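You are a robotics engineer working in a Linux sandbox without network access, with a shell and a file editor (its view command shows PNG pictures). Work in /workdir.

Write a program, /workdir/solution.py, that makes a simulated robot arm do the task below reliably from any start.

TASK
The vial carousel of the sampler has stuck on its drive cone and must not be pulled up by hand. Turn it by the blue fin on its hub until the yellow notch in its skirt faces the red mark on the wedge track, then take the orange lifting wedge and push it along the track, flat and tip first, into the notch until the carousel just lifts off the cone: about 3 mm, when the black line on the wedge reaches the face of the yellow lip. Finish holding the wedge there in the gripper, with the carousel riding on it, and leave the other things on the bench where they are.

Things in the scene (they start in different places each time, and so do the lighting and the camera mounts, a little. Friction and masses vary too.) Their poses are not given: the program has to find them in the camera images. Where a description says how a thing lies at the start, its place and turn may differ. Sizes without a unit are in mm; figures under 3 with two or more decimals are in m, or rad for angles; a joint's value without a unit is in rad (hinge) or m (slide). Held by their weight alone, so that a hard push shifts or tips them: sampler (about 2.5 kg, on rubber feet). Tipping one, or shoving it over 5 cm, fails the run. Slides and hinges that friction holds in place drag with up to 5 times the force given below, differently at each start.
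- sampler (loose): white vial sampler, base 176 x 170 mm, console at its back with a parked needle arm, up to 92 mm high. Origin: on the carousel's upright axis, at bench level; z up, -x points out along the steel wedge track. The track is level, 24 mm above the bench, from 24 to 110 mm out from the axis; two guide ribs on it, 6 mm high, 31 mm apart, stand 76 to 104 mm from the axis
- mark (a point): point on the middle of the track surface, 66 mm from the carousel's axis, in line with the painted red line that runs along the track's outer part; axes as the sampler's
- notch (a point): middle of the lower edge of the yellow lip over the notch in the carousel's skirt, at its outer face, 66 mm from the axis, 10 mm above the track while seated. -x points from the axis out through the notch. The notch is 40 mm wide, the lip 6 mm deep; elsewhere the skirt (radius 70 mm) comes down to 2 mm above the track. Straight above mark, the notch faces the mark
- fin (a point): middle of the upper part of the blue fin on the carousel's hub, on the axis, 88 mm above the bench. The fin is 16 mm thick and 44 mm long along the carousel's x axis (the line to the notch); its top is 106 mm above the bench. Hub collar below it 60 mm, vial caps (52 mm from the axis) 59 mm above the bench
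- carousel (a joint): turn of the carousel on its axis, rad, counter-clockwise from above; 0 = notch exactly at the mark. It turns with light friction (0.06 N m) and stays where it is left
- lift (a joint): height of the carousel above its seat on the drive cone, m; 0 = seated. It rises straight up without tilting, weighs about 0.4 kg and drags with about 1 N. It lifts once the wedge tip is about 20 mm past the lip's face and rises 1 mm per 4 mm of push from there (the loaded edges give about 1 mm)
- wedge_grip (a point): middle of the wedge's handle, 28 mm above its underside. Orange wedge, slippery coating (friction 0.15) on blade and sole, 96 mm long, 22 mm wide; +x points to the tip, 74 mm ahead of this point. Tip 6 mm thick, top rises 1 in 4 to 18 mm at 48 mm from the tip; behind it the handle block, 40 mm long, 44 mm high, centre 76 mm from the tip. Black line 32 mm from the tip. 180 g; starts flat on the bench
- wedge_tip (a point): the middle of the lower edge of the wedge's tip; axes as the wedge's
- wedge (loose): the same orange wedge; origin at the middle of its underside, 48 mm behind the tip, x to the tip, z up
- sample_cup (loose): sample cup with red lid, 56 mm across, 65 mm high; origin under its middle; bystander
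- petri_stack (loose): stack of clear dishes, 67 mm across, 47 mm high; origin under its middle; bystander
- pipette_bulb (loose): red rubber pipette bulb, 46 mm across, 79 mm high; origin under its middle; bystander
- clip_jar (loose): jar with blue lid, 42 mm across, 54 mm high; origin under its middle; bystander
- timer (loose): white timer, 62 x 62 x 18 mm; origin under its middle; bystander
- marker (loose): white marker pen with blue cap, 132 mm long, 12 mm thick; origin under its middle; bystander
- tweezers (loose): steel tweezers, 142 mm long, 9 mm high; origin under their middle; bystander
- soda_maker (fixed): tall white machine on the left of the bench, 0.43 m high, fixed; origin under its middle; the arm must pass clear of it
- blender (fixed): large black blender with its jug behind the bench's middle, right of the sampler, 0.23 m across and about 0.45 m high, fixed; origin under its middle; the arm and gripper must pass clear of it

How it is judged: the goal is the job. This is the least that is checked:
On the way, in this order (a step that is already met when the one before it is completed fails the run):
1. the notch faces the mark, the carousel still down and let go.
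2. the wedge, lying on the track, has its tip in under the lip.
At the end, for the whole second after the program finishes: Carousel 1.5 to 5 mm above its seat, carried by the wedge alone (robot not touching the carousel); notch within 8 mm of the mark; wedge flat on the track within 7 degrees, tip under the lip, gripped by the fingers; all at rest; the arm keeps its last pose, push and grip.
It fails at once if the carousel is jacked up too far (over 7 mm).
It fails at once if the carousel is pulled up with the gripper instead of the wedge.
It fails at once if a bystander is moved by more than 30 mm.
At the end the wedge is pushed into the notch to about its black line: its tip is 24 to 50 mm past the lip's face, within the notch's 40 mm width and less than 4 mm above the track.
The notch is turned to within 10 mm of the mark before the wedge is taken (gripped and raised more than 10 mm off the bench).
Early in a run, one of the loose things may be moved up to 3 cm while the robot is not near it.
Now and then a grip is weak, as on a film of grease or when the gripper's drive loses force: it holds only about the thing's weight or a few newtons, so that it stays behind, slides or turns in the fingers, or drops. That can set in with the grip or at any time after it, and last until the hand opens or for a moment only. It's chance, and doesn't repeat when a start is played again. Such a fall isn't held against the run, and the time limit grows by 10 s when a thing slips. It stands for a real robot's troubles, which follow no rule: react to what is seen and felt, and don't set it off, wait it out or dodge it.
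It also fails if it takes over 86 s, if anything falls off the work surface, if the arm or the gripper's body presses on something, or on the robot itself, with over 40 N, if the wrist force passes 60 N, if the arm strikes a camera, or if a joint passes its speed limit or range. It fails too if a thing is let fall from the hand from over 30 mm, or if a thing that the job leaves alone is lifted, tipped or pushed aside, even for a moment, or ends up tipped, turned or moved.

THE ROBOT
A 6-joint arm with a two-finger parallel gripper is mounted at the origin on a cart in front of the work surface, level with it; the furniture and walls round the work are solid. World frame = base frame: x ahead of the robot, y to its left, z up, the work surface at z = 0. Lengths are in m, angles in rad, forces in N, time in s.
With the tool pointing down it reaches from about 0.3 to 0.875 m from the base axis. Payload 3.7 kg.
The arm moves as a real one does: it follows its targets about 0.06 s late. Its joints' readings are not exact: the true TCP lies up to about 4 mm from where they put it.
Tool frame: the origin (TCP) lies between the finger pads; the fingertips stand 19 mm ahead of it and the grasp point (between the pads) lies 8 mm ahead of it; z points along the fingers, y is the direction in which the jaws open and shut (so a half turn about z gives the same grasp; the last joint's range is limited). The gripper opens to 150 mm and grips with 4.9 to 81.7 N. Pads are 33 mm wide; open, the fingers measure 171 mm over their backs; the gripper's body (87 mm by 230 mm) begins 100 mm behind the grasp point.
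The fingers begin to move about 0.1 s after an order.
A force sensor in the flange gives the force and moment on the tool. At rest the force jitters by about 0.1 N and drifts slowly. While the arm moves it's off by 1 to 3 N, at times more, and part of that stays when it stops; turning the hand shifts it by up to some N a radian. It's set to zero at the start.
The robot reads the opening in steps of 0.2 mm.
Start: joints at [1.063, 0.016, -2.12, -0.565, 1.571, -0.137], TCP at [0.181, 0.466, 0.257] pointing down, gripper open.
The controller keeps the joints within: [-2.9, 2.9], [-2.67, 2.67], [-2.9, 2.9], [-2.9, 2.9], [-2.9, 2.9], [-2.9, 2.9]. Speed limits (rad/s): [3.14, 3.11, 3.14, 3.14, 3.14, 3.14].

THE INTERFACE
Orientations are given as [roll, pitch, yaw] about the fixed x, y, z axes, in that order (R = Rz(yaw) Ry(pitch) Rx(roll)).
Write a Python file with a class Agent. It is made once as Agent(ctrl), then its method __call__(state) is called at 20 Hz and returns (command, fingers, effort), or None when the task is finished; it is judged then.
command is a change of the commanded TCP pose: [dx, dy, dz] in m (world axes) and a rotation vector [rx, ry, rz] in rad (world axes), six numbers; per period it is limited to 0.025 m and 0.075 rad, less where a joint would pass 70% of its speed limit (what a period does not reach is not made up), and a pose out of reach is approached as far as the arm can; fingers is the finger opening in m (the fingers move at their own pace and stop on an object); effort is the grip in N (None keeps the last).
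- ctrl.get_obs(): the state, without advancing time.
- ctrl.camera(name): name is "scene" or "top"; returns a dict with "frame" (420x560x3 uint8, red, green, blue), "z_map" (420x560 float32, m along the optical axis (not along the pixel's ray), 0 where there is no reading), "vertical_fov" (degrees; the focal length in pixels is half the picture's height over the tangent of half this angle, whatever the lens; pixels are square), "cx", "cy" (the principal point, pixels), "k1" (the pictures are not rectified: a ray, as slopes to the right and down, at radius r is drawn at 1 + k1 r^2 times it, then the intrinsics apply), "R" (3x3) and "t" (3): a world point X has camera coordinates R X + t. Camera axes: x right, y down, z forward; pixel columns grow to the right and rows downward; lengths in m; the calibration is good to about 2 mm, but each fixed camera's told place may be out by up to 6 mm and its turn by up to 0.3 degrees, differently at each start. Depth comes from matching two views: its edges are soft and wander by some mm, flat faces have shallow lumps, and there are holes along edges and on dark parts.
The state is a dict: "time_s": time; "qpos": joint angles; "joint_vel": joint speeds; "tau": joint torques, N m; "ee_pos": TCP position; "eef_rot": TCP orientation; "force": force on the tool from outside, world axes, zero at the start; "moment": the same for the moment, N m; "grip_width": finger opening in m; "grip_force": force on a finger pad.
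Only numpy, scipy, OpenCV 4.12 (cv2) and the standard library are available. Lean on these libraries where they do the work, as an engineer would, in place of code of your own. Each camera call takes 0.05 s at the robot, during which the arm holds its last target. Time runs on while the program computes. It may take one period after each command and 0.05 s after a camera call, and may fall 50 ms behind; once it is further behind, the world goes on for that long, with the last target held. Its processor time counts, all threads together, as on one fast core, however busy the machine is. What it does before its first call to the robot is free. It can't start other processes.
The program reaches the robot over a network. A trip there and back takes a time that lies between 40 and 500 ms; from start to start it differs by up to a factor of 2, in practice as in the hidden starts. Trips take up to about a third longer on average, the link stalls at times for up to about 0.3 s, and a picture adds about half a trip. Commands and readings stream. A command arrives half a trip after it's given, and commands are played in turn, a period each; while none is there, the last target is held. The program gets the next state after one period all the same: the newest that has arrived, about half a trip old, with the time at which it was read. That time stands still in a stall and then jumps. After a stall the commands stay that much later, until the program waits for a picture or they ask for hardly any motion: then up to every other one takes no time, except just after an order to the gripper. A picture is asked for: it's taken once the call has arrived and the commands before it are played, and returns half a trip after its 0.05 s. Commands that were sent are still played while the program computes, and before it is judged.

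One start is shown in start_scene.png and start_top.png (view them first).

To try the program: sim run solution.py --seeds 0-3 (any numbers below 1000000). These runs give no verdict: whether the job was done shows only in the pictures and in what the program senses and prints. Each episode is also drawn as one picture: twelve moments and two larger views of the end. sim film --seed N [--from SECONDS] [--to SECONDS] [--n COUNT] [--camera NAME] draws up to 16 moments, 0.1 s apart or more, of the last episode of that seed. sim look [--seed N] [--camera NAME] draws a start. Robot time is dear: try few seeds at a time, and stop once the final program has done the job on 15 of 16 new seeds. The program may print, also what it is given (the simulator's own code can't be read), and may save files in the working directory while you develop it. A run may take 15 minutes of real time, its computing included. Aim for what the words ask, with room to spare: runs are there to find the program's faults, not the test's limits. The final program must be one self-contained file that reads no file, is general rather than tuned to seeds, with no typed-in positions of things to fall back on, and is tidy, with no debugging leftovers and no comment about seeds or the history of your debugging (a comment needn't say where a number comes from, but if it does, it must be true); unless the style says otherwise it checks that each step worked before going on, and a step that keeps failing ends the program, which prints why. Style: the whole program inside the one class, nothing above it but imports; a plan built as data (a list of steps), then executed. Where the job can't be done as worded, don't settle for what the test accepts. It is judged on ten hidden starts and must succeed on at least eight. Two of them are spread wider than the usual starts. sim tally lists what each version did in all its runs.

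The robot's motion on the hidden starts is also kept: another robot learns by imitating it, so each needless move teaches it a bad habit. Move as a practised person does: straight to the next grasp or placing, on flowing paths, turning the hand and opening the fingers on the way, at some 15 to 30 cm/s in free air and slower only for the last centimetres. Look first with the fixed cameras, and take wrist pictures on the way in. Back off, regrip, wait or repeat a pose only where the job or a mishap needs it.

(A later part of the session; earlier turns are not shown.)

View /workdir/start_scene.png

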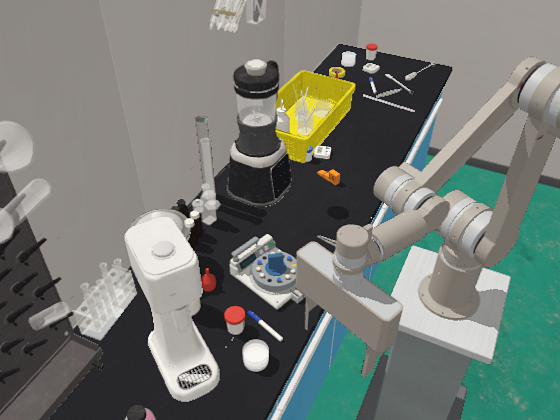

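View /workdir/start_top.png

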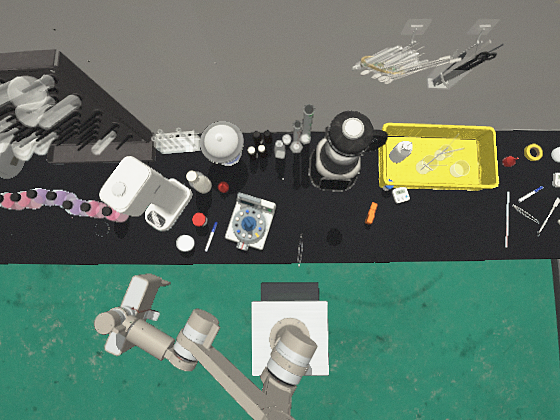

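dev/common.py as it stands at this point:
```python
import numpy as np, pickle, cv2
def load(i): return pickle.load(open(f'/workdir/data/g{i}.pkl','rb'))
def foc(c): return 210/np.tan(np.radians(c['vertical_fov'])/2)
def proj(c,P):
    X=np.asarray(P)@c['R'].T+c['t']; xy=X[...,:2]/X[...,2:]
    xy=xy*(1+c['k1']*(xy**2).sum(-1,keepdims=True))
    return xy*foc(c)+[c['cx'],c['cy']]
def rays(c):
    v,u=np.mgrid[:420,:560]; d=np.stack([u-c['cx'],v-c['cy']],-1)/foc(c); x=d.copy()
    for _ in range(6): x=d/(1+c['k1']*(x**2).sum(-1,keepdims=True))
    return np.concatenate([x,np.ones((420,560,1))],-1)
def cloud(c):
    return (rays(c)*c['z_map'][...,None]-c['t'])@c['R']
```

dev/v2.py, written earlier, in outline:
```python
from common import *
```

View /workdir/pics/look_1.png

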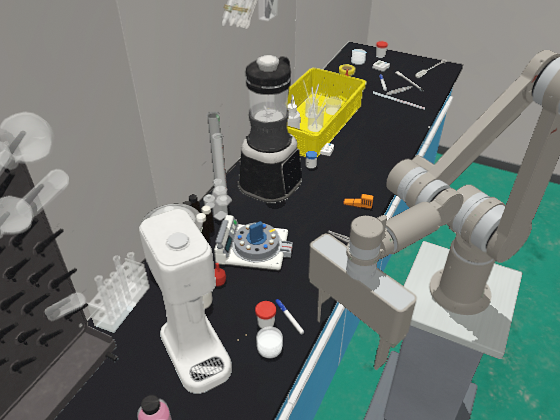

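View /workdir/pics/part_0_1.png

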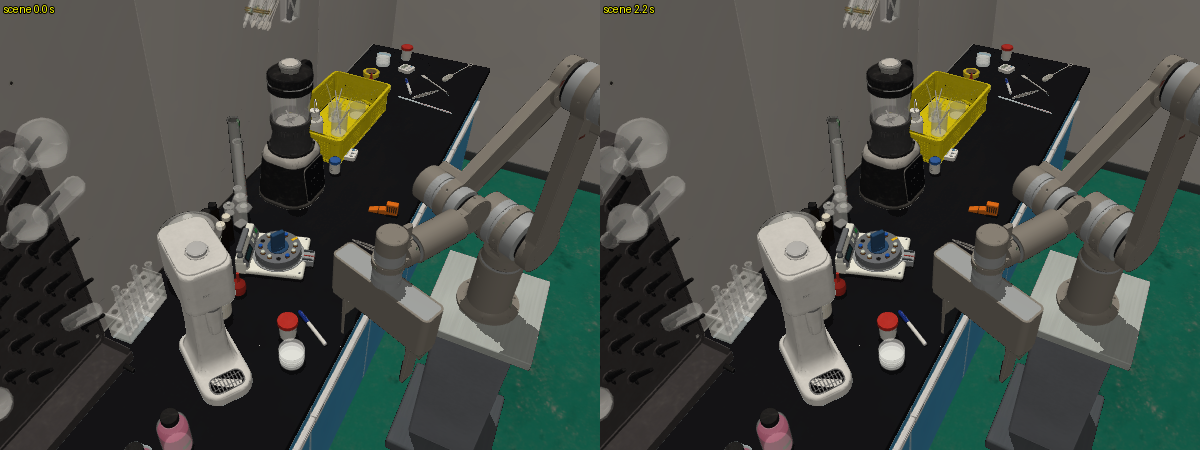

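```bash
cd /workdir/dev; cat > v3.py <<'E'
from common import *
def plane(c):
    P=cloud(c); m=(c['z_map']>0)&(abs(P[...,2])<.025)&(c['frame'].max(-1)<90)&(P[...,0]>.3)&(abs(P[...,1])<1.0)
    Q=P[m]; A=np.c_[Q[:,0]-.55,Q[:,1],np.ones(len(Q))]; k=np.ones(len(Q),bool)
    for _ in range(5):
        p=np.linalg.lstsq(A[k],Q[k,2],rcond=None)[0]; r=Q[:,2]-A@p; k=abs(r)<2.5*r[k].std()
    return p,r[k].std(),k.sum(),P
ims=[]
for i in range(12):
    d=load(i)
    s=''
    for n in ('top0','top1','scene0','scene1'):
        p,sd,N,P=plane(d[n]); s+=f' | {np.degrees(p[0]):6.2f} {np.degrees(p[1]):6.2f} {p[2]*1e3:5.1f} sd {sd*1e3:.1f}'
        if i<4 and n!='scene1':
            r=P[...,2]-p[0]*(P[...,0]-.55)-p[1]*P[...,1]-p[2]
            r=cv2.medianBlur(r.astype(np.float32),5)
            ims.append(cv2.applyColorMap(np.clip(r/.012*255+128,0,255).astype(np.uint8),cv2.COLORMAP_TURBO))
    print(i,s)
cv2.imwrite('/workdir/pics/t.png',np.vstack([np.hstack(ims[k*3:k*3+3]) for k in range(3)]))
E
python3 v3.py
```

View /workdir/pics/t.png

```text
0  |   0.04   0.02   4.4 sd 3.1 |   0.03   0.01   4.4 sd 3.0 |   0.07   0.29  -2.9 sd 3.5 |   0.01   0.30  -3.0 sd 3.5
1  |   0.02   0.21  -3.3 sd 3.1 |  -0.03   0.20  -3.5 sd 3.1 |   0.14   0.19  -6.7 sd 3.4 |   0.14   0.20  -6.6 sd 3.4
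2  |   0.18   0.13   4.4 sd 3.2 |   0.19   0.12   4.3 sd 3.2 |   0.26   0.29  -5.8 sd 3.5 |   0.31   0.29  -6.1 sd 3.5
3  |   0.03  -0.22  -1.0 sd 3.2 |   0.00  -0.21  -1.0 sd 3.2 |   0.16  -0.19   2.4 sd 3.4 |   0.07  -0.15   2.1 sd 3.3
4  |  -0.05   0.03  -5.5 sd 3.1 |  -0.05   0.03  -5.5 sd 3.2 |   0.03   0.01   0.3 sd 3.7 |   0.10   0.02   0.2 sd 3.6
5  |   0.05   0.01  -6.7 sd 3.3 |   0.07   0.00  -6.7 sd 3.3 |   0.16  -0.12  -0.1 sd 3.7 |   0.08  -0.07  -0.3 sd 3.6
6  |   0.21  -0.14   2.9 sd 3.2 |   0.21  -0.13   2.9 sd 3.2 |   0.28   0.07   2.8 sd 3.5 |   0.32   0.05   2.6 sd 3.6
7  |   0.33   0.08   1.2 sd 3.1 |   0.41   0.08   1.2 sd 3.1 |  -0.10   0.11  -4.2 sd 3.5 |  -0.07   0.09  -4.0 sd 3.4
8  |   0.04   0.05   1.2 sd 3.2 |   0.03   0.04   1.1 sd 3.1 |   0.61  -0.14   3.0 sd 3.8 |   0.61  -0.14   2.7 sd 3.8
9  |   0.19  -0.01  -1.8 sd 3.2 |   0.18   0.00  -1.8 sd 3.1 |   0.28   0.24  -5.8 sd 3.5 |   0.22   0.25  -5.7 sd 3.5
10  |   0.05   0.27   1.3 sd 3.2 |   0.04   0.28   1.4 sd 3.1 |   0.06   0.15   2.6 sd 3.4 |   0.04   0.15   2.6 sd 3.3
11  |  -0.10  -0.04  -4.7 sd 3.1 |  -0.11  -0.04  -4.6 sd 3.1 |   0.12  -0.02   0.7 sd 3.8 |   0.17  -0.01   0.6 sd 3.6
```

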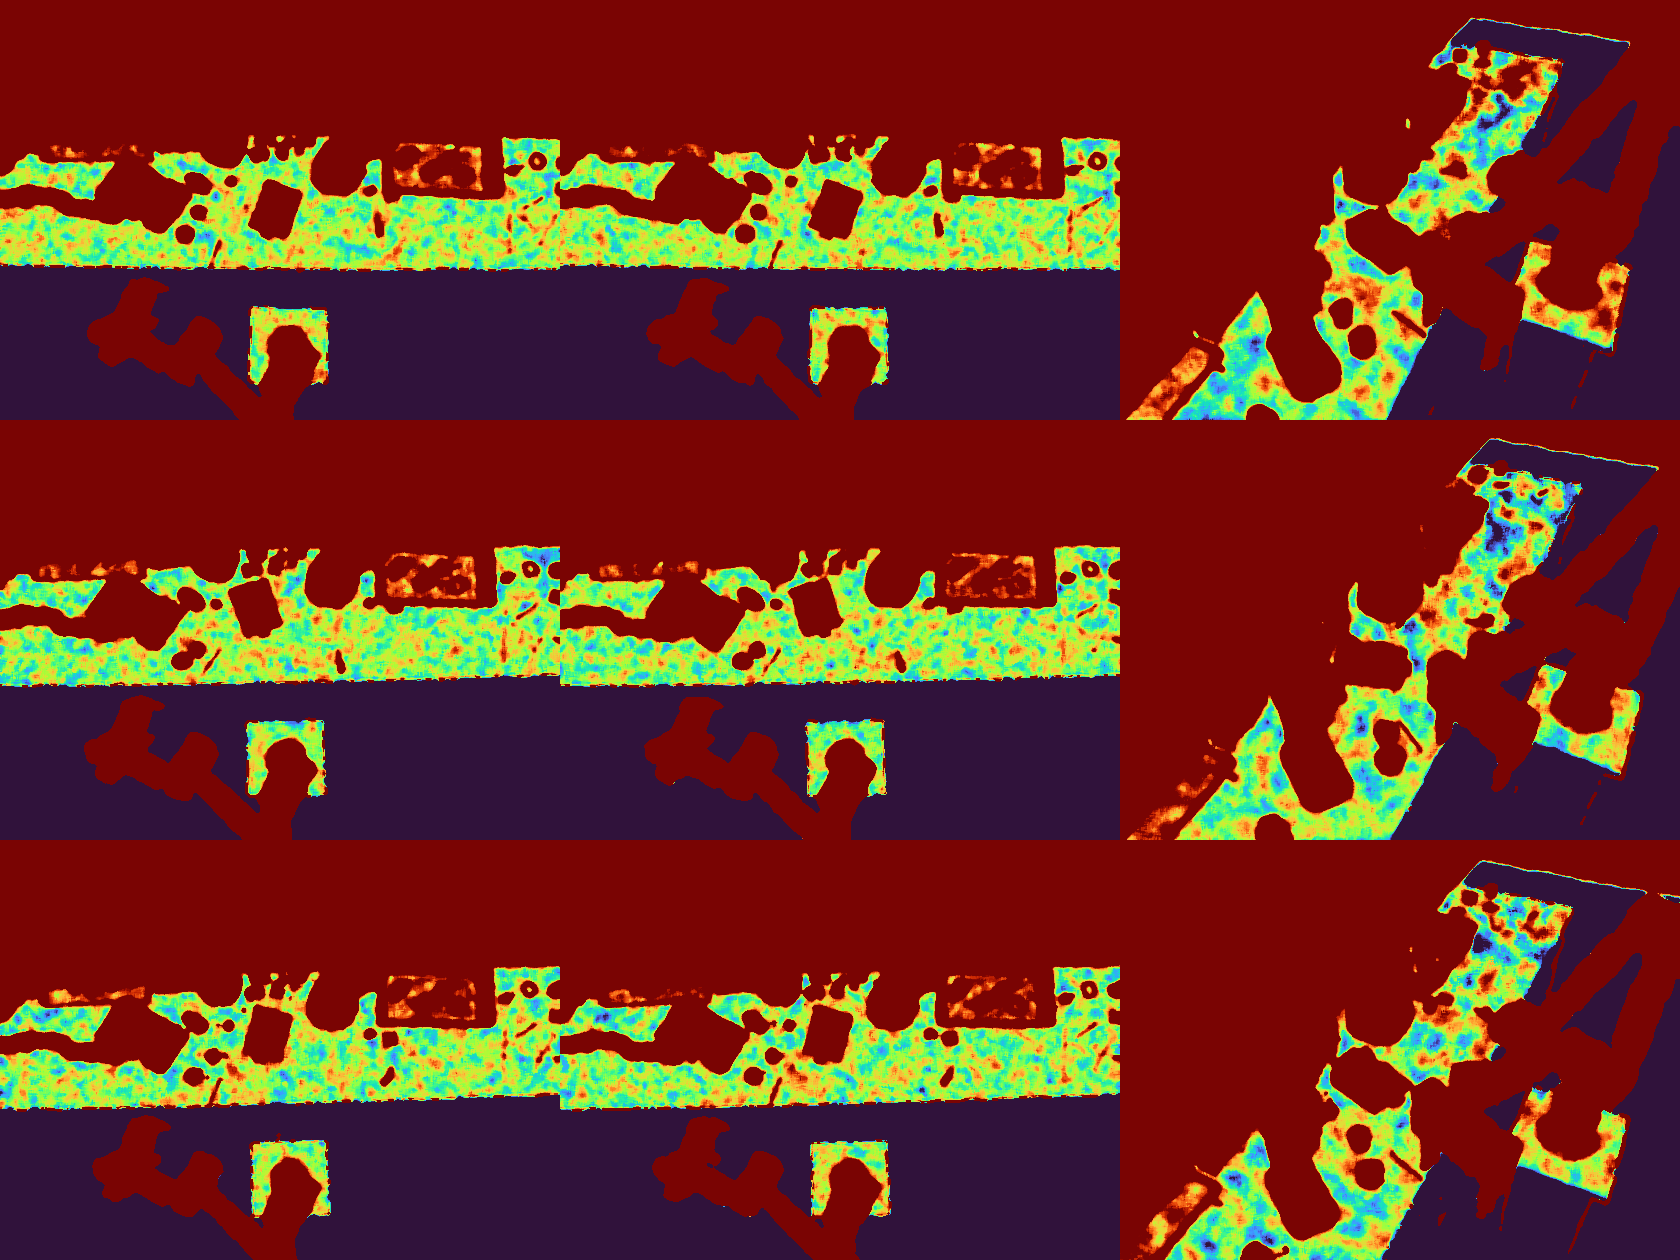

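```bash
cd /workdir/dev; cat > v4.py <<'E'
from common import *
from v2 import rough
from scipy.spatial.transform import Rotation as Ro
def fitp(Q):
    A=np.c_[Q[:,0]-.55,Q[:,1],np.ones(len(Q))]; k=np.ones(len(Q),bool)
    for _ in range(6):
        p=np.linalg.lstsq(A[k],Q[k,2],rcond=None)[0]; r=Q[:,2]-A@p; k=abs(r)<2.5*r[k].std()
    return p,r[k].std()
def planes(c):
    P=cloud(c); ok=c['z_map']>0
    b=ok&(abs(P[...,2])<.018); b=cv2.erode(cv2.morphologyEx(b.astype(np.uint8),cv2.MORPH_CLOSE,np.ones((3,3))),np.ones((7,7))).astype(bool)&b&(c['frame'].max(-1)<90)
    zf=np.median(P[ok&(P[...,2]<-.5)][:,2]); f=ok&(abs(P[...,2]-zf)<.05)
    return fitp(P[b]),fitp(P[f])
def back(c,uv,z):
    d=(np.array(uv)-[c['cx'],c['cy']])/foc(c); x=d.copy()
    for _ in range(6): x=d/(1+c['k1']*(x**2).sum(-1,keepdims=True))
    r=np.r_[x,1]@c['R']; o=-c['R'].T@c['t']; return o+r*(z-o[2])/r[2]
def level(c,tilt):
    c=dict(c); o=-c['R'].T@c['t']
    Q=Ro.from_rotvec([-tilt[1],tilt[0],0]).as_matrix()
    c['R']=c['R']@Q.T; c['t']=-c['R']@o
    (p,_),_=planes(c); o[2]-=p[2]; c['t']=-c['R']@o
    return c
def yellow(c,s):
    f=c['frame'].astype(float); w=np.minimum(f[...,0],f[...,1])-f[...,2]-30
    u,v=proj(c,s); V,U=np.mgrid[:420,:560]; w=np.clip(w,0,None)*(np.hypot(U-u,V-v)<26)
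    v0,u0=np.unravel_index(cv2.blur(w,(3,3)).argmax(),w.shape); w*=np.hypot(U-u0,V-v0)<5
    return back(c,[(U*w).sum()/w.sum(),(V*w).sum()/w.sum()],.052)
if __name__=='__main__':
  D=[]
  for i in range(12):
    d=load(i); s,_=rough(d['top0']); s[2]=.05; t=''; Y=[]
    for n in ('top0','scene0'):
        (p,sd),(q,sq)=planes(d[n]); t+=f' | b {np.degrees(p[:2]).round(2)} {p[2]*1e3:5.1f} f {np.degrees(q[:2]).round(2)} {(q[2]-p[2])*1e3:.1f} {sq*1e3:.1f}'
        Y.append([yellow(c,s) for c in (d[n],level(d[n],[0,0]),level(d[n],p),level(d[n],q),level(d[n],(p+q)/2))])
    e=(np.array(Y[0])-Y[1])[:,:2]*1e3; D.append(e)
    print(i,t,e.round(1).tolist())
  print(np.mean(D,0),np.std(D,0))
E
python3 v4.py
```

```text
0  | b [-0.04  0.03]   4.3 f [-0.03  0.03] -738.4 6.1 | b [-0.03  0.25]  -2.9 f [-0.1   0.31] -739.0 7.2 [[15.2, -4.2], [13.5, -1.4], [13.9, 3.0], [12.3, 4.1], [13.1, 3.6]]
1  | b [-0.09  0.21]  -3.6 f [-0.07  0.2 ] -740.6 6.3 | b [0.11 0.2 ]  -6.9 f [0.21 0.15] -738.2 7.0 [[-6.2, -2.8], [-9.0, 3.8], [-4.6, 2.7], [-3.0, 2.0], [-3.8, 2.4]]
2  | b [0.09 0.13]   4.1 f [0.14 0.11] -738.9 6.3 | b [0.16 0.27]  -5.9 f [0.26 0.27] -736.4 7.1 [[9.9, -15.4], [6.6, -10.1], [7.9, -7.8], [8.8, -7.3], [8.4, -7.6]]
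3  | b [-0.05 -0.22]  -1.2 f [-0.02 -0.21] -740.5 6.4 | b [ 0.11 -0.18]   2.2 f [ 0.44 -0.12] -736.6 7.1 [[-5.8, -4.3], [-4.7, -6.4], [-1.4, -4.8], [4.7, -3.8], [1.6, -4.3]]
4  | b [-0.16  0.02]  -5.7 f [-0.17  0.02] -740.1 6.2 | b [-0.12 -0.  ]   0.1 f [-0.01 -0.14] -740.8 7.5 [[-5.2, 0.7], [-4.6, 1.1], [-3.5, 0.5], [-1.1, -2.1], [-2.3, -0.8]]
5  | b [-0.05  0.01]  -6.9 f [-0.04  0.01] -740.7 6.3 | b [ 0.04 -0.13]  -0.3 f [ 0.02 -0.13] -741.2 7.2 [[-7.6, -0.2], [-7.0, 0.2], [-5.0, -2.5], [-5.6, -2.7], [-5.3, -2.6]]
6  | b [ 0.11 -0.14]   2.7 f [ 0.1  -0.15] -740.2 6.3 | b [0.16 0.04]   2.7 f [0.08 0.15] -739.1 7.2 [[-7.6, -2.7], [-6.7, -5.3], [-5.9, -1.3], [-7.1, 1.2], [-6.5, -0.0]]
7  | b [0.24 0.07]   1.0 f [0.29 0.07] -739.6 6.2 | b [-0.18  0.11]  -4.4 f [-0.1   0.03] -739.3 7.2 [[8.0, -6.7], [6.3, -3.2], [-2.4, -3.2], [-2.3, -4.4], [-2.4, -3.8]]
8  | b [-0.03  0.03]   1.0 f [-0.07  0.02] -740.2 6.2 | b [ 0.38 -0.12]   2.5 f [ 0.4  -0.27] -740.8 7.3 [[-8.9, 1.7], [-7.8, -0.5], [0.6, -3.5], [1.8, -6.3], [1.2, -4.9]]
9  | b [ 0.08 -0.02]  -2.1 f [ 0.04 -0.02] -741.5 6.3 | b [0.2  0.23]  -5.9 f [0.04 0.21] -742.0 7.2 [[11.4, -7.8], [8.9, -2.0], [10.9, 3.0], [8.8, 2.8], [9.9, 2.9]]
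10  | b [0.01 0.28]   1.2 f [-0.01  0.27] -738.2 6.3 | b [-0.    0.13]   2.5 f [0.13 0.16] -737.3 7.1 [[1.9, -2.1], [2.9, -4.5], [2.7, -8.6], [5.7, -7.7], [4.2, -8.1]]
11  | b [-0.16 -0.03]  -4.8 f [-0.18 -0.03] -741.5 6.2 | b [-0.02 -0.03]   0.5 f [-0.05 -0.08] -737.5 6.9 [[-3.7, -0.9], [-3.2, -0.8], [0.1, -0.6], [-0.1, -1.8], [0.0, -1.2]]
[[ 0.13361875 -3.71884132]
 [-0.39169221 -2.43823545]
 [ 1.11196161 -1.93029151]
 [ 1.91087151 -2.15680448]
 [ 1.51107397 -2.04374779]] [[8.3304323  4.43046986]
 [7.3152065  3.5783648 ]
 [6.25067704 3.7602124 ]
 [5.91111628 3.82549187]
 [5.98450842 3.71776028]]
```

```bash
cd /workdir/dev; cat > v5.py <<'E'
from common import *
from v2 import rough
from v4 import planes, level
from scipy import ndimage as ni, optimize as op
def chans(c):
    f=c['frame'].astype(np.float32); r,g,b=f[...,0],f[...,1],f[...,2]; L=f.mean(-1)
    dog=lambda a: cv2.GaussianBlur(a,(0,0),1.0)-cv2.GaussianBlur(a,(0,0),2.0)
    G=cv2.GaussianBlur(L,(0,0),.8)
    return dict(blue=dog(np.clip(b-g,0,None)),yellow=dog(np.clip(np.minimum(r,g)-b,0,None)),red=dog(np.clip(r-g,0,None)),green=dog(np.clip(g-np.maximum(r,b),0,None)),white=dog(L),black=-dog(L),edge=np.hypot(*np.gradient(G)))
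def W(p,x,y,a):
    p=np.array(p,float).reshape(-1,3); c,s=np.cos(a),np.sin(a)
    return np.c_[x+c*p[:,0]-s*p[:,1],y+s*p[:,0]+c*p[:,1],p[:,2]]
def ring(deg,r,z): a=np.radians(deg); return np.c_[-r*np.cos(a),-r*np.sin(a),np.full(len(a),z)]
CAR=dict(blue=ring([30,150,270],.052,.058),white=ring([60,90,180,210,300,330],.052,.058),black=ring([120,240],.052,.05),yellow=ring([0],.057,.05))
def samp(c,ch,P): uv=proj(c,P); return ni.map_coordinates(ch,uv.T[::-1],order=3,prefilter=False)
def fit(c,s):
    ch=chans(c)
    F=lambda p:-sum(samp(c,ch[k],W(v,p[0]/1e3,p[1]/1e3,p[2]/50)).sum() for k,v in CAR.items())
    best=min(([s[0]*1e3+dx,s[1]*1e3+dy,a*50] for dx in range(-16,17,4) for dy in range(-16,17,4) for a in np.arange(0,1.5,.08)),key=F)
    p=op.minimize(F,best,method='Powell').x/[1e3,1e3,50]
    G=lambda a:-samp(c,ch['red'],W([[-.085,0,.024],[-.092,0,.024],[-.1,0,.024]],p[0],p[1],a)).sum()
    a=min(np.arange(-1,1,.002),key=G)
    return p,a,ch
if __name__=='__main__':
    out=[]
    for i in range(12):
        d=load(i); s,_=rough(d['top0']); r=[]
        for n in ('top0','scene0'):
            c=level(d[n],planes(d[n])[0][0]); p,a,ch=fit(c,s); r.append((c,p,a))
        print(i,[( (p[:2]*1e3).round(1),np.degrees(p[2]).round(1),np.degrees(a).round(1)) for c,p,a in r]); out.append(r)
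    pickle.dump(out,open('/workdir/data/fits.pkl','wb'))
    g=np.mgrid[.14:-.14:840j,.14:-.14:840j].reshape(2,-1).T
    ims=[]
    for k,z,which in((0,.018,1),(0,.055,0),(1,.018,1),(1,.055,0)):
        acc=0
        for r in out:
            c,p,a=r[k]; uv=proj(c,W(np.c_[g,np.full(len(g),z)],p[0],p[1],a if which else p[2])).reshape(840,840,2).astype(np.float32)
            acc=acc+cv2.remap(c['frame'],uv,None,cv2.INTER_CUBIC)/12
        im=acc.astype(np.uint8); im[::60,::3]=(255,0,255); im[::3,::60]=(255,0,255); ims.append(im)
    cv2.imwrite('/workdir/pics/t.png',np.vstack([np.hstack(ims[:2]),np.hstack(ims[2:])])[...,::-1])
E
time python3 v5.py
```

View /workdir/pics/t.png

```text
0 [(array([544.4,  64.3]), np.float64(44.1), np.float64(-19.5)), (array([531.4,  60.2]), np.float64(44.1), np.float64(-19.4))]
1 [(array([606. , 116.1]), np.float64(60.0), np.float64(18.3)), (array([610.6, 111. ]), np.float64(60.1), np.float64(18.3))]
2 [(array([592.8,  83.8]), np.float64(37.9), np.float64(-15.9)), (array([584.8,  90. ]), np.float64(38.0), np.float64(-15.9))]
3 [(array([559.6,  26.3]), np.float64(35.8), np.float64(3.9)), (array([560.9,  28. ]), np.float64(36.1), np.float64(3.6))]
4 [(array([561.4, 170.9]), np.float64(37.7), np.float64(-16.5)), (array([564.6, 168.1]), np.float64(37.9), np.float64(-16.8))]
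5 [(array([550.2,  61.7]), np.float64(22.2), np.float64(-8.6)), (array([555.3,  61.7]), np.float64(22.5), np.float64(-8.4))]
6 [(array([579.7, 139. ]), np.float64(66.0), np.float64(-4.4)), (array([585.8, 138.2]), np.float64(66.2), np.float64(-4.8))]
7 [(array([482. , 194.5]), np.float64(30.5), np.float64(-10.4)), (array([484.2, 194.7]), np.float64(30.1), np.float64(-11.2))]
8 [(array([547.2, 193.6]), np.float64(77.3), np.float64(11.9)), (array([547.1, 194.3]), np.float64(77.6), np.float64(11.7))]
9 [(array([591.5,  69.8]), np.float64(70.4), np.float64(11.5)), (array([581.3,  63.9]), np.float64(70.7), np.float64(11.1))]
10 [(array([558.1, 111.5]), np.float64(36.4), np.float64(-14.0)), (array([556.2, 118.5]), np.float64(36.1), np.float64(-14.3))]
11 [(array([510.3, 161.7]), np.float64(16.1), np.float64(-18.4)), (array([510. , 160.8]), np.float64(16.3), np.float64(-18.4))]

real	0m14.612s
user	0m25.908s
sys	0m1.018s
```

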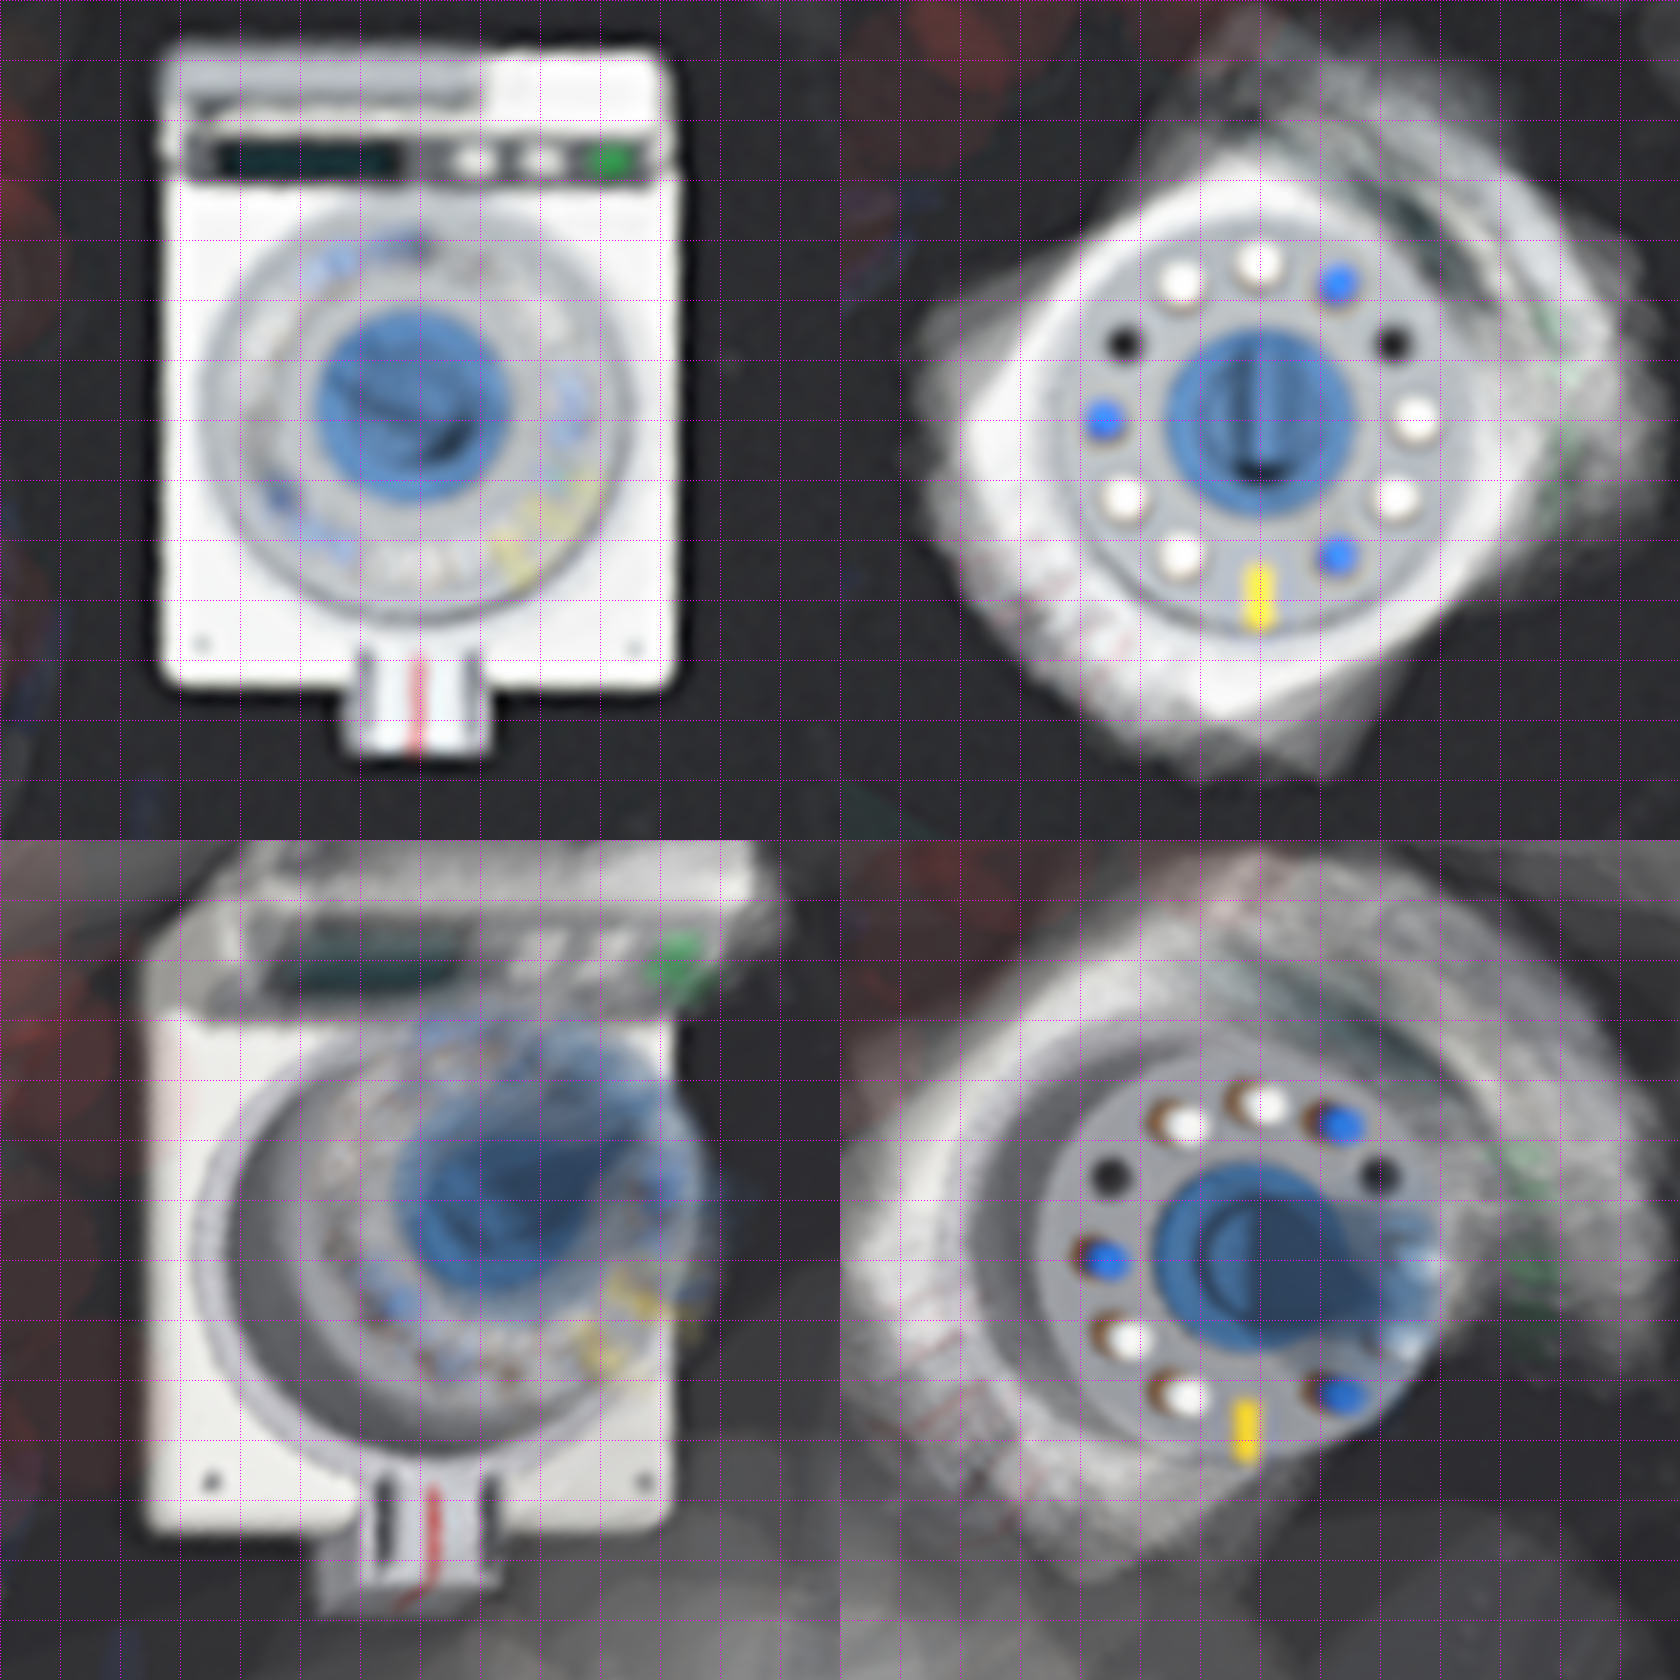

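```bash
cd /workdir/dev; cat > v6.py <<'E'
from v5 import *
out=pickle.load(open('/workdir/data/fits.pkl','rb'))
V=[(c,p,a,chans(c)) for r in out for c,p,a in r]
for k,p0,base in (('green',[80,-61,55],1),('white',[80,-39,55],1),('white',[80,-17,55],1),('black',[-75,72,16],1),('black',[-75,-72,16],1),('yellow',[-58,0,50],0),('black',[26,45,50],0),('black',[26,-45,50],0),('blue',[0,52,58],0),('blue',[45,-26,58],0),('white',[52,0,58],0),('white',[-45,26,58],0)):
    f=lambda q:[samp(c,ch[k],W(q/1e3,p[0],p[1],a if base else p[2]))[0] for c,p,a,ch in V]
    r=op.minimize(lambda q:-sum(f(q)),np.array(p0,float),method='Nelder-Mead'); print(k,r.x.round(1),np.round(f(r.x)))
# height map
H=np.zeros((90,160))
for c,p,a,ch in V:
    P=cloud(c)[c['z_map']>0]; P=P[(P[:,0]>.3)&(P[:,0]<.89)&(abs(P[:,1])<.79)&(P[:,2]<.6)]
    h=np.zeros_like(H); np.maximum.at(h,((P[:,0]*100).astype(int),(P[:,1]*100+80).astype(int)),P[:,2]); H=np.maximum(H,h) if c['vertical_fov']>60 else H
im=cv2.resize(cv2.applyColorMap((H[::-1,::-1]/.5*255).clip(0,255).astype(np.uint8),cv2.COLORMAP_TURBO),None,fx=8,fy=8,interpolation=0)
im[::80]=255; im[:,::80]=255
cv2.imwrite('/workdir/pics/t.png',im)
E
python3 v6.py
```

View /workdir/pics/t.png

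```text
green [ 81.4 -64.4  44.3] [19. 24. 24. 24. 19. 28. 22. 26. 20. 25. 19. 28. 19. 24. 21. 27. 23. 24.
 18. 21. 15. 23. 16. 25.]
white [ 81.7 -42.9  44.4] [ 4. 26.  1. 10.  7. 29. -0. 22.  5. 31.  4. 31. -0. 25. -2. 34. -0. 19.
 -6. 16. -1. 29. -8. 25.]
white [ 82.  -20.1  44.2] [14. 24.  9. 22. 15. 29. 16. 21. 18. 28.  7. 27.  6. 24.  3. 33.  7. 20.
  2. 11. 10. 25.  1. 22.]
black [-69.2  64.   11.4] [-4. 11. -6. -2. -5.  8. -4.  2. -5. 14. -4.  9. -5.  9. -5. 12. -5.  4.
 -7.  1. -6.  9. -4. 13.]
black [-66.7 -60.8  19.5] [ -2.   4.  -4. -12.  -7.  -4.  -2.  -6.  -3.  -3.  -2.  -7.  -4.  -4.
  -4.   0.  -3.  -5.  -5.  -9.  -3.  -3.  -2.   2.]
yellow [-59.   0.  50.] [49. 39. 48. 48. 43. 38. 39. 36. 46. 41. 45. 47. 43. 43. 48. 44. 44. 49.
 42. 44. 41. 38. 47. 40.]
black [26.2 45.2 49.7] [40. 32. 40. 43. 39. 41. 42. 43. 46. 36. 43. 41. 43. 40. 40. 38. 52. 41.
 46. 42. 37. 32. 37. 36.]
black [ 26.1 -45.1  49.5] [35. 32. 37. 42. 37. 34. 44. 38. 44. 30. 45. 27. 36. 38. 41. 30. 47. 39.
 43. 42. 37. 27. 36.  2.]
blue [ 0.  52.1 56.5] [33. 31. 35. 33. 33. 36. 27. 30. 29. 31. 32. 35. 28. 34. 38. 36. 32. 31.
 29. 34. 30. 29. 39. 35.]
blue [ 45.2 -26.   56.8] [33. 32. 35. 34. 33. 37. 29. 30. 30. 31. 32. 37. 27. 33. 36. 39. 33. 32.
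 28. 34. 32. 30. 37. 36.]
white [52.   0.  58.4] [28. 35. 25. 34. 24. 39. 14. 35. 20. 36. 14. 36. 12. 34. 24. 40.  9. 30.
 10. 35. 24. 36. 32. 38.]
white [-44.9  26.2  58.5] [31. 33. 29. 29. 30. 36. 13. 29. 18. 33. 13. 33. 15. 29. 23. 39.  9. 28.
 12. 29. 25. 31. 41. 39.]
```

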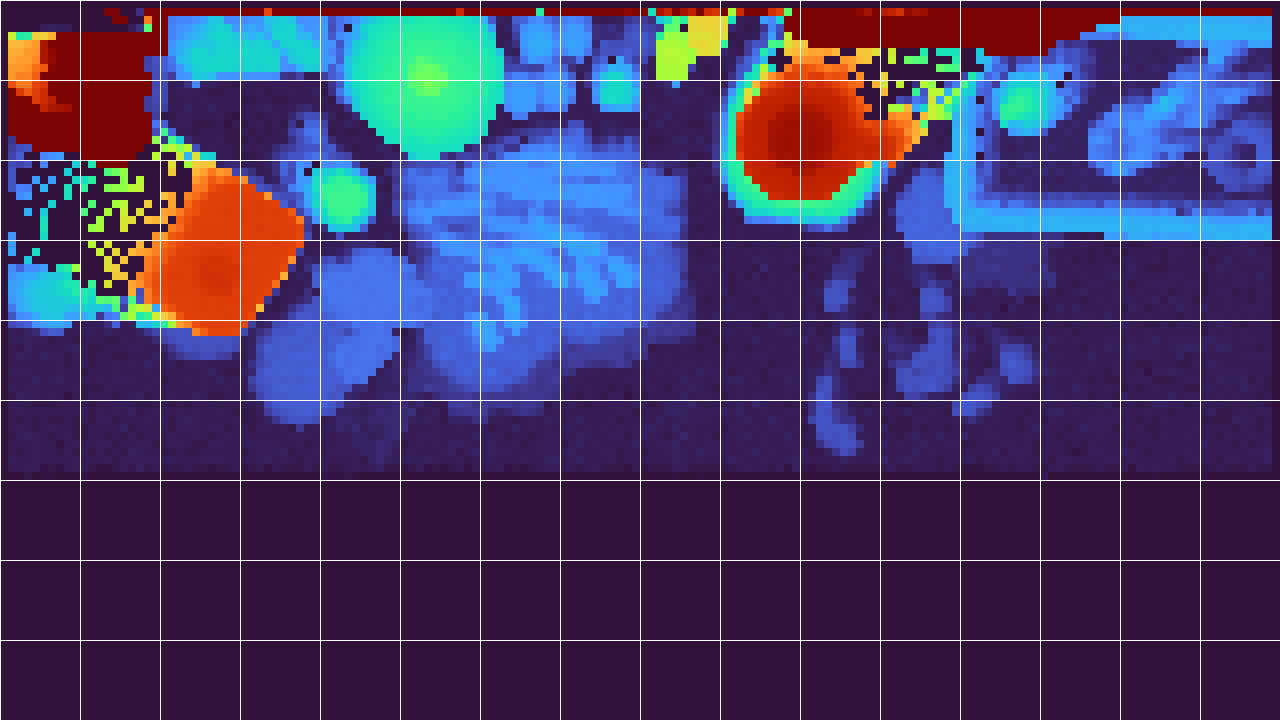

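```bash
cd /workdir/dev; cat > core.py <<'E'
from types import SimpleNamespace

import cv2
import numpy as np
from scipy import ndimage, optimize, special
from scipy.spatial.transform import Rotation


class Agent:
    BLUE, WHITE, BLACK, YELLOW, GREEN, RED = range(6)
    # Spots on the carousel: colour, degrees from the notch, radius, height.
    CAROUSEL_SPOTS = np.array([
        (YELLOW, 0, .059, .050), (BLUE, 30, .052, .0567), (WHITE, 60, .052, .0585),
        (WHITE, 90, .052, .0585), (BLACK, 120, .052, .0497), (BLUE, 150, .052, .0567),
        (WHITE, 180, .052, .0585), (WHITE, 210, .052, .0585), (BLACK, 240, .052, .0497),
        (BLUE, 270, .052, .0567), (WHITE, 300, .052, .0585), (WHITE, 330, .052, .0585)])
    # Spots on the sampler's base (red line, green button), in degrees from the mark.
    BASE_SPOTS = np.array([
        (RED, 0, .086, .024), (RED, 0, .093, .024), (RED, 0, .100, .024),
        (GREEN, 141.65, .1038, .0443)])
    BLADE = np.array([(x, y, z) for y in (-.011, .011) for x, z in
                      ((.074, -.028), (.074, -.022), (.026, -.010), (.0, -.010), (.0, -.028))])
    HANDLE = np.array([(x, y, z) for x in (-.022, .018) for y in (-.011, .011) for z in (-.028, .016)])
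    GRASP_AHEAD = .008
    PERIOD = .05

    def __init__(self, ctrl):
        cv2.setNumThreads(1)
        self.ctrl = ctrl
        self.mounts = {}
        self.script = self.execute()

    def __call__(self, state):
        self.state = state
        return next(self.script, None)

    # ---------------------------------------------------------------- cameras

    def picture(self, name):
        raw = self.ctrl.camera(name)
        focal = raw["frame"].shape[0] / 2 / np.tan(np.radians(raw["vertical_fov"]) / 2)
        view = SimpleNamespace(rgb=raw["frame"], depth=raw["z_map"], focal=focal, k1=raw["k1"],
                               centre=np.array([raw["cx"], raw["cy"]]), mount=self.mounts.get(name))
        if view.mount is None:
            view.mount = self.mounts[name] = SimpleNamespace(R=raw["R"], eye=-raw["R"].T @ raw["t"])
            self.level(view)
        return view

    def level(self, view):
        """Correct a camera's tilt and height so that the dark bench top lies at z = 0."""
        dark = cv2.erode(cv2.inRange(view.rgb, (0, 0, 0), (90, 90, 90)), np.ones((5, 5)))
        dark[::2] = dark[:, ::2] = 0
        points = self.cloud(view, dark)
        rows = np.c_[points[:, :2] - view.mount.eye[:2], np.ones(len(points))]
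        plane = np.zeros(3)
        for band in (.025, .012, .008, .008):
            near = abs(points[:, 2] - rows @ plane) < band
            plane = np.linalg.lstsq(rows[near], points[near, 2], rcond=None)[0]
        view.mount.R = view.mount.R @ Rotation.from_rotvec([plane[1], -plane[0], 0]).as_matrix()
        view.mount.eye[2] -= plane[2]

    @staticmethod
    def cloud(view, mask):
        """World points of the masked pixels that have a depth reading."""
        v, u = np.nonzero((mask > 0) & (view.depth > 0))
        if not len(u):
            return np.zeros((0, 3))
        drawn = (np.c_[u, v] - view.centre) / view.focal
        slopes = cv2.undistortPoints(drawn[:, None], np.eye(3), np.array([view.k1, 0, 0, 0]))[:, 0]
        return np.c_[slopes, np.ones(len(u))] * view.depth[v, u, None] @ view.mount.R + view.mount.eye

    @staticmethod
    def project(view, points):
        """Pixel positions and depths of world points."""
        local = (points - view.mount.eye) @ view.mount.R.T
        slopes = local[..., :2] / local[..., 2:]
        slopes *= 1 + view.k1 * (slopes ** 2).sum(-1, keepdims=True)
        return slopes * view.focal + view.centre, local[..., 2]

    def window(self, view, point, half):
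        """The square of the picture round a world point: its slices and its corner pixel."""
        corner = np.clip(self.project(view, point)[0].astype(int) - half,
                         0, np.array(view.depth.shape[::-1]) - 2 * half)
        return np.s_[corner[1]:corner[1] + 2 * half, corner[0]:corner[0] + 2 * half], corner

    # ---------------------------------------------------------------- finding the sampler

    @staticmethod
    def place_spots(spots, poses):
        """World points of the spots for poses (..., 4) of x, y, rise and heading."""
        x, y, rise, heading = np.moveaxis(np.asarray(poses), -1, 0)[..., None]
        angle = heading + np.radians(spots[:, 1])
        return np.stack([x - spots[:, 2] * np.cos(angle), y - spots[:, 2] * np.sin(angle),
                         rise + spots[:, 3]], -1)

    def spot_reader(self, view, axis):
        """A function that tells how strongly spots show in the picture at given poses."""
        half = 48
        area, corner = self.window(view, np.r_[axis, .05], half)
        r, g, b = cv2.split(view.rgb[area].astype(np.float32))
        grey = (r + g + b) / 3
        colours = np.clip([b - g, grey, 255 - grey, np.minimum(r, g) - b, g - np.maximum(r, b), r - g], 0, None)
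        depth = view.depth[area]
        arm = (depth > 0) & (depth < self.project(view, np.r_[axis, .05])[1] - .12)
        free = ~ndimage.binary_dilation(arm, iterations=3)
        sheet = np.vstack([free * (cv2.GaussianBlur(c, (0, 0), 1) - cv2.GaussianBlur(c, (0, 0), 2))
                           for c in colours]).astype(float)

        def read(spots, poses, order=3):
            pixels = np.clip(self.project(view, self.place_spots(spots, poses))[0] - corner, 0, 2 * half - 1)
            where = [pixels[..., 1] + 2 * half * spots[:, 0], pixels[..., 0]]
            return ndimage.map_coordinates(sheet, where, order=order, prefilter=False)
        return read

    def find_sampler(self, view):
        """The sampler's axis, the track's and the carousel's headings; None if not seen well."""
        blue = self.cloud(view, cv2.inRange(cv2.cvtColor(view.rgb, cv2.COLOR_RGB2HSV), (98, 80, 40), (114, 255, 255)))
        blue = blue[(blue[:, 2] > .072) & (blue[:, 2] < .115)]
        if len(blue) < 10:
            return None
        together = np.linalg.norm(blue[:, None, :2] - blue[:, :2], axis=-1) < .035
        fin = blue[together[together.sum(1).argmax()], :2].mean(0)
        read = self.spot_reader(view, fin)

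        grid = np.mgrid[-.016:.016:9j, -.016:.016:9j, 0:1, -np.pi:np.pi:.075].reshape(4, -1).T + np.r_[fin, 0, 0]
        rough = grid[read(self.CAROUSEL_SPOTS, grid, 1).sum(1).argmax()]
        grid = np.array([(*rough[:3], yaw) for yaw in np.arange(-np.pi, np.pi, .015)])
        yaw = grid[read(self.BASE_SPOTS, grid, 1).sum(1).argmax(), 3]

        def strengths(step):
            x, y, heading, track = start + step * unit
            return np.r_[read(self.CAROUSEL_SPOTS, (x, y, 0, heading)), read(self.BASE_SPOTS, (x, y, 0, track))]
        start, unit = np.r_[rough[[0, 1, 3]], yaw], np.array([.001, .001, .02, .02])
        step, seen = np.zeros(4), slice(None)
        for _ in range(2):
            step = optimize.minimize(lambda s: -strengths(s)[seen].sum(), step, method="L-BFGS-B", tol=1e-6).x
            seen = strengths(step) > np.r_[np.full(12, 10), 4, 4, 4, 8]
        x, y, heading, track = start + step * unit
        return SimpleNamespace(axis=np.array([x, y]), heading=heading, track=track, s=strengths(step).round())

    # ---------------------------------------------------------------- finding the wedge

    def outline_distance(self, view, corners, pixels):
        """Signed distance (pixels, negative inside) to the outline of a convex body."""
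        drawn = self.project(view, corners)[0]
        hull = drawn[cv2.convexHull(drawn.astype(np.float32), returnPoints=False)[:, 0]]
        normals = (np.roll(hull, -1, 0) - hull)[:, ::-1] * (1, -1)
        normals /= np.linalg.norm(normals, axis=1, keepdims=True)
        return (normals @ pixels.T - (normals * hull).sum(1, keepdims=True)).max(0)

    def orange_points(self, view):
        return self.cloud(view, cv2.inRange(cv2.cvtColor(view.rgb, cv2.COLOR_RGB2HSV), (9, 130, 90), (21, 255, 255)))

    def silhouette(self, view, point):
        """Pixels round a world point that nothing hides, and how far each is filled with orange."""
        half = 22
        area, corner = self.window(view, point, half)
        r, g, b = cv2.split(view.rgb[area].astype(np.float32))
        orange = np.clip(r - b, 0, None) * (r - g > .15 * (r - b)) * (g - b > .2 * (r - b))
        fill = np.clip((orange - 12) / np.maximum(cv2.dilate(orange, np.ones((3, 3))) - 24, 45), 0, 1)
        fill[orange > 95] = np.maximum(fill[orange > 95], .6)
        fill[cv2.erode(orange, np.ones((3, 3))) > 35] = 1
        depth = view.depth[area]
        hidden = ndimage.binary_dilation((depth > 0) & (depth < self.project(view, point)[1] - .07), iterations=2)
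        v, u = np.nonzero(~hidden)
        return np.c_[u, v] + corner, fill[v, u]

    def misfit(self, views, silhouettes, position, rotation):
        parts = [part @ rotation.T + position for part in (self.BLADE, self.HANDLE)]
        return np.concatenate([
            special.expit(-3.5 * np.minimum(*(self.outline_distance(view, p, pixels) for p in parts))) - fill
            for view, (pixels, fill) in zip(views, silhouettes)])

    def find_wedge(self, views):
        points = np.vstack([self.orange_points(view) for view in views])
        points = points[(abs(points[:, 2] - .03) < .05) & (np.hypot(*points[:, :2].T) < .875)]
        together = np.linalg.norm(points[:, None] - points, axis=-1) < .07
        points = points[together[together.sum(1).argmax()]]
        middle = points.mean(0)
        along = np.linalg.svd(points[:, :2] - middle[:2], full_matrices=False)[2][0]
        silhouettes = [self.silhouette(view, middle) for view in views]
        fits = []
        for way in (along, -along):
            def miss(p):
                return self.misfit(views, silhouettes, np.r_[p[:2], .028], cv2.Rodrigues(np.array([0, 0, p[2]]))[0])
            fits.append(optimize.least_squares(miss, np.r_[middle[:2] - .018 * way, np.arctan2(way[1], way[0])],
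                                               x_scale=(.001, .001, .03), method="lm", ftol=1e-3))
        best = min(fits, key=lambda f: f.cost)
        return SimpleNamespace(grip=best.x[:2], yaw=best.x[2], cost=[round(f.cost, 1) for f in fits])
E
cat > t1.py <<'E'
import os; os.environ['OPENBLAS_NUM_THREADS']='1'
from common import *; import time
from core import Agent
np.set_printoptions(linewidth=200,suppress=True)
class C:
    def __init__(s,d): s.d=d
    def camera(s,n): return s.d[n+'0']
Agent.execute=lambda s:None
for i in range(12):
    a=Agent(C(load(i))); t0=time.time(); V=[a.picture(n) for n in('top','scene')]; t1=time.time()
    S=[a.find_sampler(v) for v in V]; t2=time.time()
    m=np.mean([s.axis for s in S],0)
    for v,s in zip(V,S): v.mount.eye[:2]+=m-s.axis
    w=a.find_wedge(V); t3=time.time()
    print(i,np.round([t1-t0,t2-t1,t3-t2],3))
    for s in S: print('   ',(s.axis*1e3).round(1),np.degrees([s.heading,s.track]).round(2),s.s)
    print('   ',*[f'{(w.grip*1e3).round(1)} {np.degrees(w.yaw):.1f} {np.array(w.cost)} |' for w in (w,a.find_wedge(V[:1]),a.find_wedge(V[1:]))])
E
python3 t1.py
```

```text
0 [0.015 0.084 0.066]
    [544.5  64.4] [ 44.09 -19.29] [49. 33. 31. 30. 35. 33. 28. 27. 40. 33. 29. 31.  7.  6. 11. 19.]
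    [532.1  59.8] [ 44.1  -19.39] [39. 32.  1.  6. 32. 32. 35. 33. 32. 31. 34. 33. 13. 13.  2. 24.]
    [ 468.6 -377.2] 1.3 [78.3  5.7] | [ 468.8 -377.1] 1.0 [13.2  1.7] | [ 468.5 -377.4] 2.0 [64.8  3.9] |
1 [0.013 0.059 0.07 ]
    [606.6 116.2] [60.   18.24] [48. 34. 26. 26. 37. 35. 25. 30. 39. 35. 29. 29. 10. 11. 11. 24.]
    [610.6 110.5] [60.09 18.24] [48. 28. 19. 47. 42. 34. 34. 34. 43. 33. 34. 29. 14. 12. 12. 24.]
    [ 373.4 -237.2] 11.4 [81.3 11.8] | [ 373.3 -238. ] 11.9 [5.4 3.4] | [ 373.2 -235.8] 10.3 [75.3  7.7] |
2 [0.009 0.073 0.064]
    [592.   83.8] [ 37.87 -15.86] [43. 35. 34. 31. 37. 33. 24. 24. 39. 33. 28. 30. 13. 13. 15. 20.]
    [585.3  89.4] [ 37.9 -16.1] [38. 36. 11.  1. 34. 37. 38. 37. 41. 36. 37. 36. 18. 16. 14. 28.]
    [ 395.8 -414.8] -39.3 [62.9  8.8] | [ 395.  -415.8] -38.6 [13.3  3.1] | [ 396.4 -413.3] -39.6 [24.6  3.8] |
3 [0.014 0.074 0.067]
    [559.8  26.3] [35.84  3.76] [39. 27. 14. 14. 44. 29. 14. 13. 41. 27. 12. 13.  9. 11.  9. 22.]
    [559.6  28. ] [36.1   3.56] [36. 31. 11. 21. 38. 30. 35. 33. 43. 30. 33. 29. 14. 16. 15. 26.]
    [ 354.1 -257.3] 10.2 [84.1 14.6] | [ 354.  -258.3] 10.5 [6.  3.7] | [ 354.  -255.8] 9.7 [77.3  9.5] |
4 [0.013 0.071 0.056]
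    [562.3 171. ] [ 37.71 -16.61] [46. 29. 19. 19. 44. 30. 20. 19. 46. 29. 18. 18. 11. 15. 15. 21.]
    [566.1 167.8] [ 37.91 -16.66] [41. 32. 11. 18. 30. 31. 36. 36. 36. 31. 35. 33. 19. 20. 19. 26.]
    [ 428.1 -338.7] 18.0 [78.9 17.9] | [ 426.1 -339. ] 18.2 [9.  5.1] | [ 429.1 -339.1] 17.9 [68.5 10.9] |
5 [0.014 0.044 0.029]
    [551.2  61.7] [22.21 -8.56] [45. 31. 12. 12. 45. 32. 14. 14. 43. 32. 13. 13. 10. 10.  7. 19.]
    [555.9  61.5] [22.56 -8.64] [46. 36. 57. 17. 27. 37. 36. 36. 41. 35. 36. 33. 16. 15.  6. 28.]
    [ 458.2 -366.4] -44.4 [64.1 14.4] | [ 456.5 -368.1] -42.5 [9.8 3.3] | [ 459.3 -365.1] -44.8 [48.3  7.6] |
6 [0.008 0.044 0.038]
    [579.1 139.1] [65.96 -4.44] [43. 27. 12. 14. 36. 27. 12. 12. 43. 28. 16. 15.  9.  9.  9. 19.]
    [586.4 138.1] [66.14 -4.9 ] [43. 15. 23. 35. 38. 33. 34. 34. 39. 34. 31. 29. 14. 13. 13. 24.]
    [ 466.5 -261.6] 8.4 [73.9  7. ] | [ 466.6 -262.5] 8.7 [5.4 3.3] | [ 466.1 -260. ] 7.3 [67.3  2.8] |
7 [0.008 0.04  0.037]
    [482.4 194.7] [ 30.53 -10.37] [48. 33. 24. 26. 41. 36. 24. 24. 40. 38. 27. 23. 15. 16. 15. 21.]
    [483.8 194.7] [ 30.1  -11.15] [44. 37. 47. 20. 30. 39. 40. 39. 38. 36. 41. 38. 16. 17. 16. 27.]
    [ 525.5 -367.4] 21.7 [83.4 14.3] | [ 527.4 -367.4] 21.5 [11.7  4.5] | [ 524.2 -366.5] 21.6 [ 6.4 68.4] |
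8 [0.009 0.048 0.036]
    [548.1 193.4] [77.29 11.79] [44. 30.  9.  9. 47. 33.  9.  9. 52. 32. 10.  9. 11.  9. 10. 23.]
    [544.6 194.3] [77.59 11.79] [49.  7. 44. 22. 39. 32. 30. 31. 41. 31. 30. 28. 16. 12. 15. 24.]
    [ 427.9 -374.9] -37.0 [72.3 11.4] | [ 427.2 -375. ] -36.3 [12.7  3.9] | [ 428.3 -374.8] -37.8 [54.3  7.1] |
9 [0.009 0.044 0.037]
    [592.1  69.8] [70.34 11.19] [41. 27.  9.  9. 44. 29. 10. 10. 46. 29. 13. 12.  7.  9. 11. 18.]
    [581.2  63.7] [70.72 11.21] [44.  3. 40. 32. 41. 34. 36. 35. 42. 34. 33. 29. 15. 15. 12. 21.]
    [ 527.1 -253.8] -22.1 [72.4  7. ] | [ 527.4 -255.1] -21.1 [6.2 1.8] | [ 526.8 -252.3] -23.2 [60.9  4. ] |
10 [0.008 0.045 0.045]
    [558.4 111.7] [ 36.41 -13.9 ] [41. 28. 24. 24. 37. 32. 24. 26. 37. 30. 23. 25. 11. 13. 13. 15.]
    [555.4 118.3] [ 36.18 -14.17] [38. 30. 17. -2. 27. 30. 36. 34. 32. 29. 36. 31. 16. 17. 16. 23.]
    [ 403.6 -228. ] -15.2 [80.6 10. ] | [ 403.4 -229.7] -14.1 [4.4 2.7] | [ 403.6 -226. ] -16.5 [73.6  5. ] |
11 [0.009 0.046 0.039]
    [510.6 161.7] [ 16.14 -18.52] [47. 34. 39. 38. 36. 37. 32. 31. 37. 39. 36. 41. 13. 10. 11. 16.]
    [510.9 160.5] [ 16.2  -18.58] [40. 31. 51. 17.  2. 36. 38. 38. 36. 35. 40. 39. 16. 14. 14. 25.]
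    [ 448.6 -467.6] 34.4 [83.9 15.2] | [ 448.1 -468.2] 34.0 [17.2  4.8] | [ 448.9 -466.6] 35.1 [51.4  9.4] |
```

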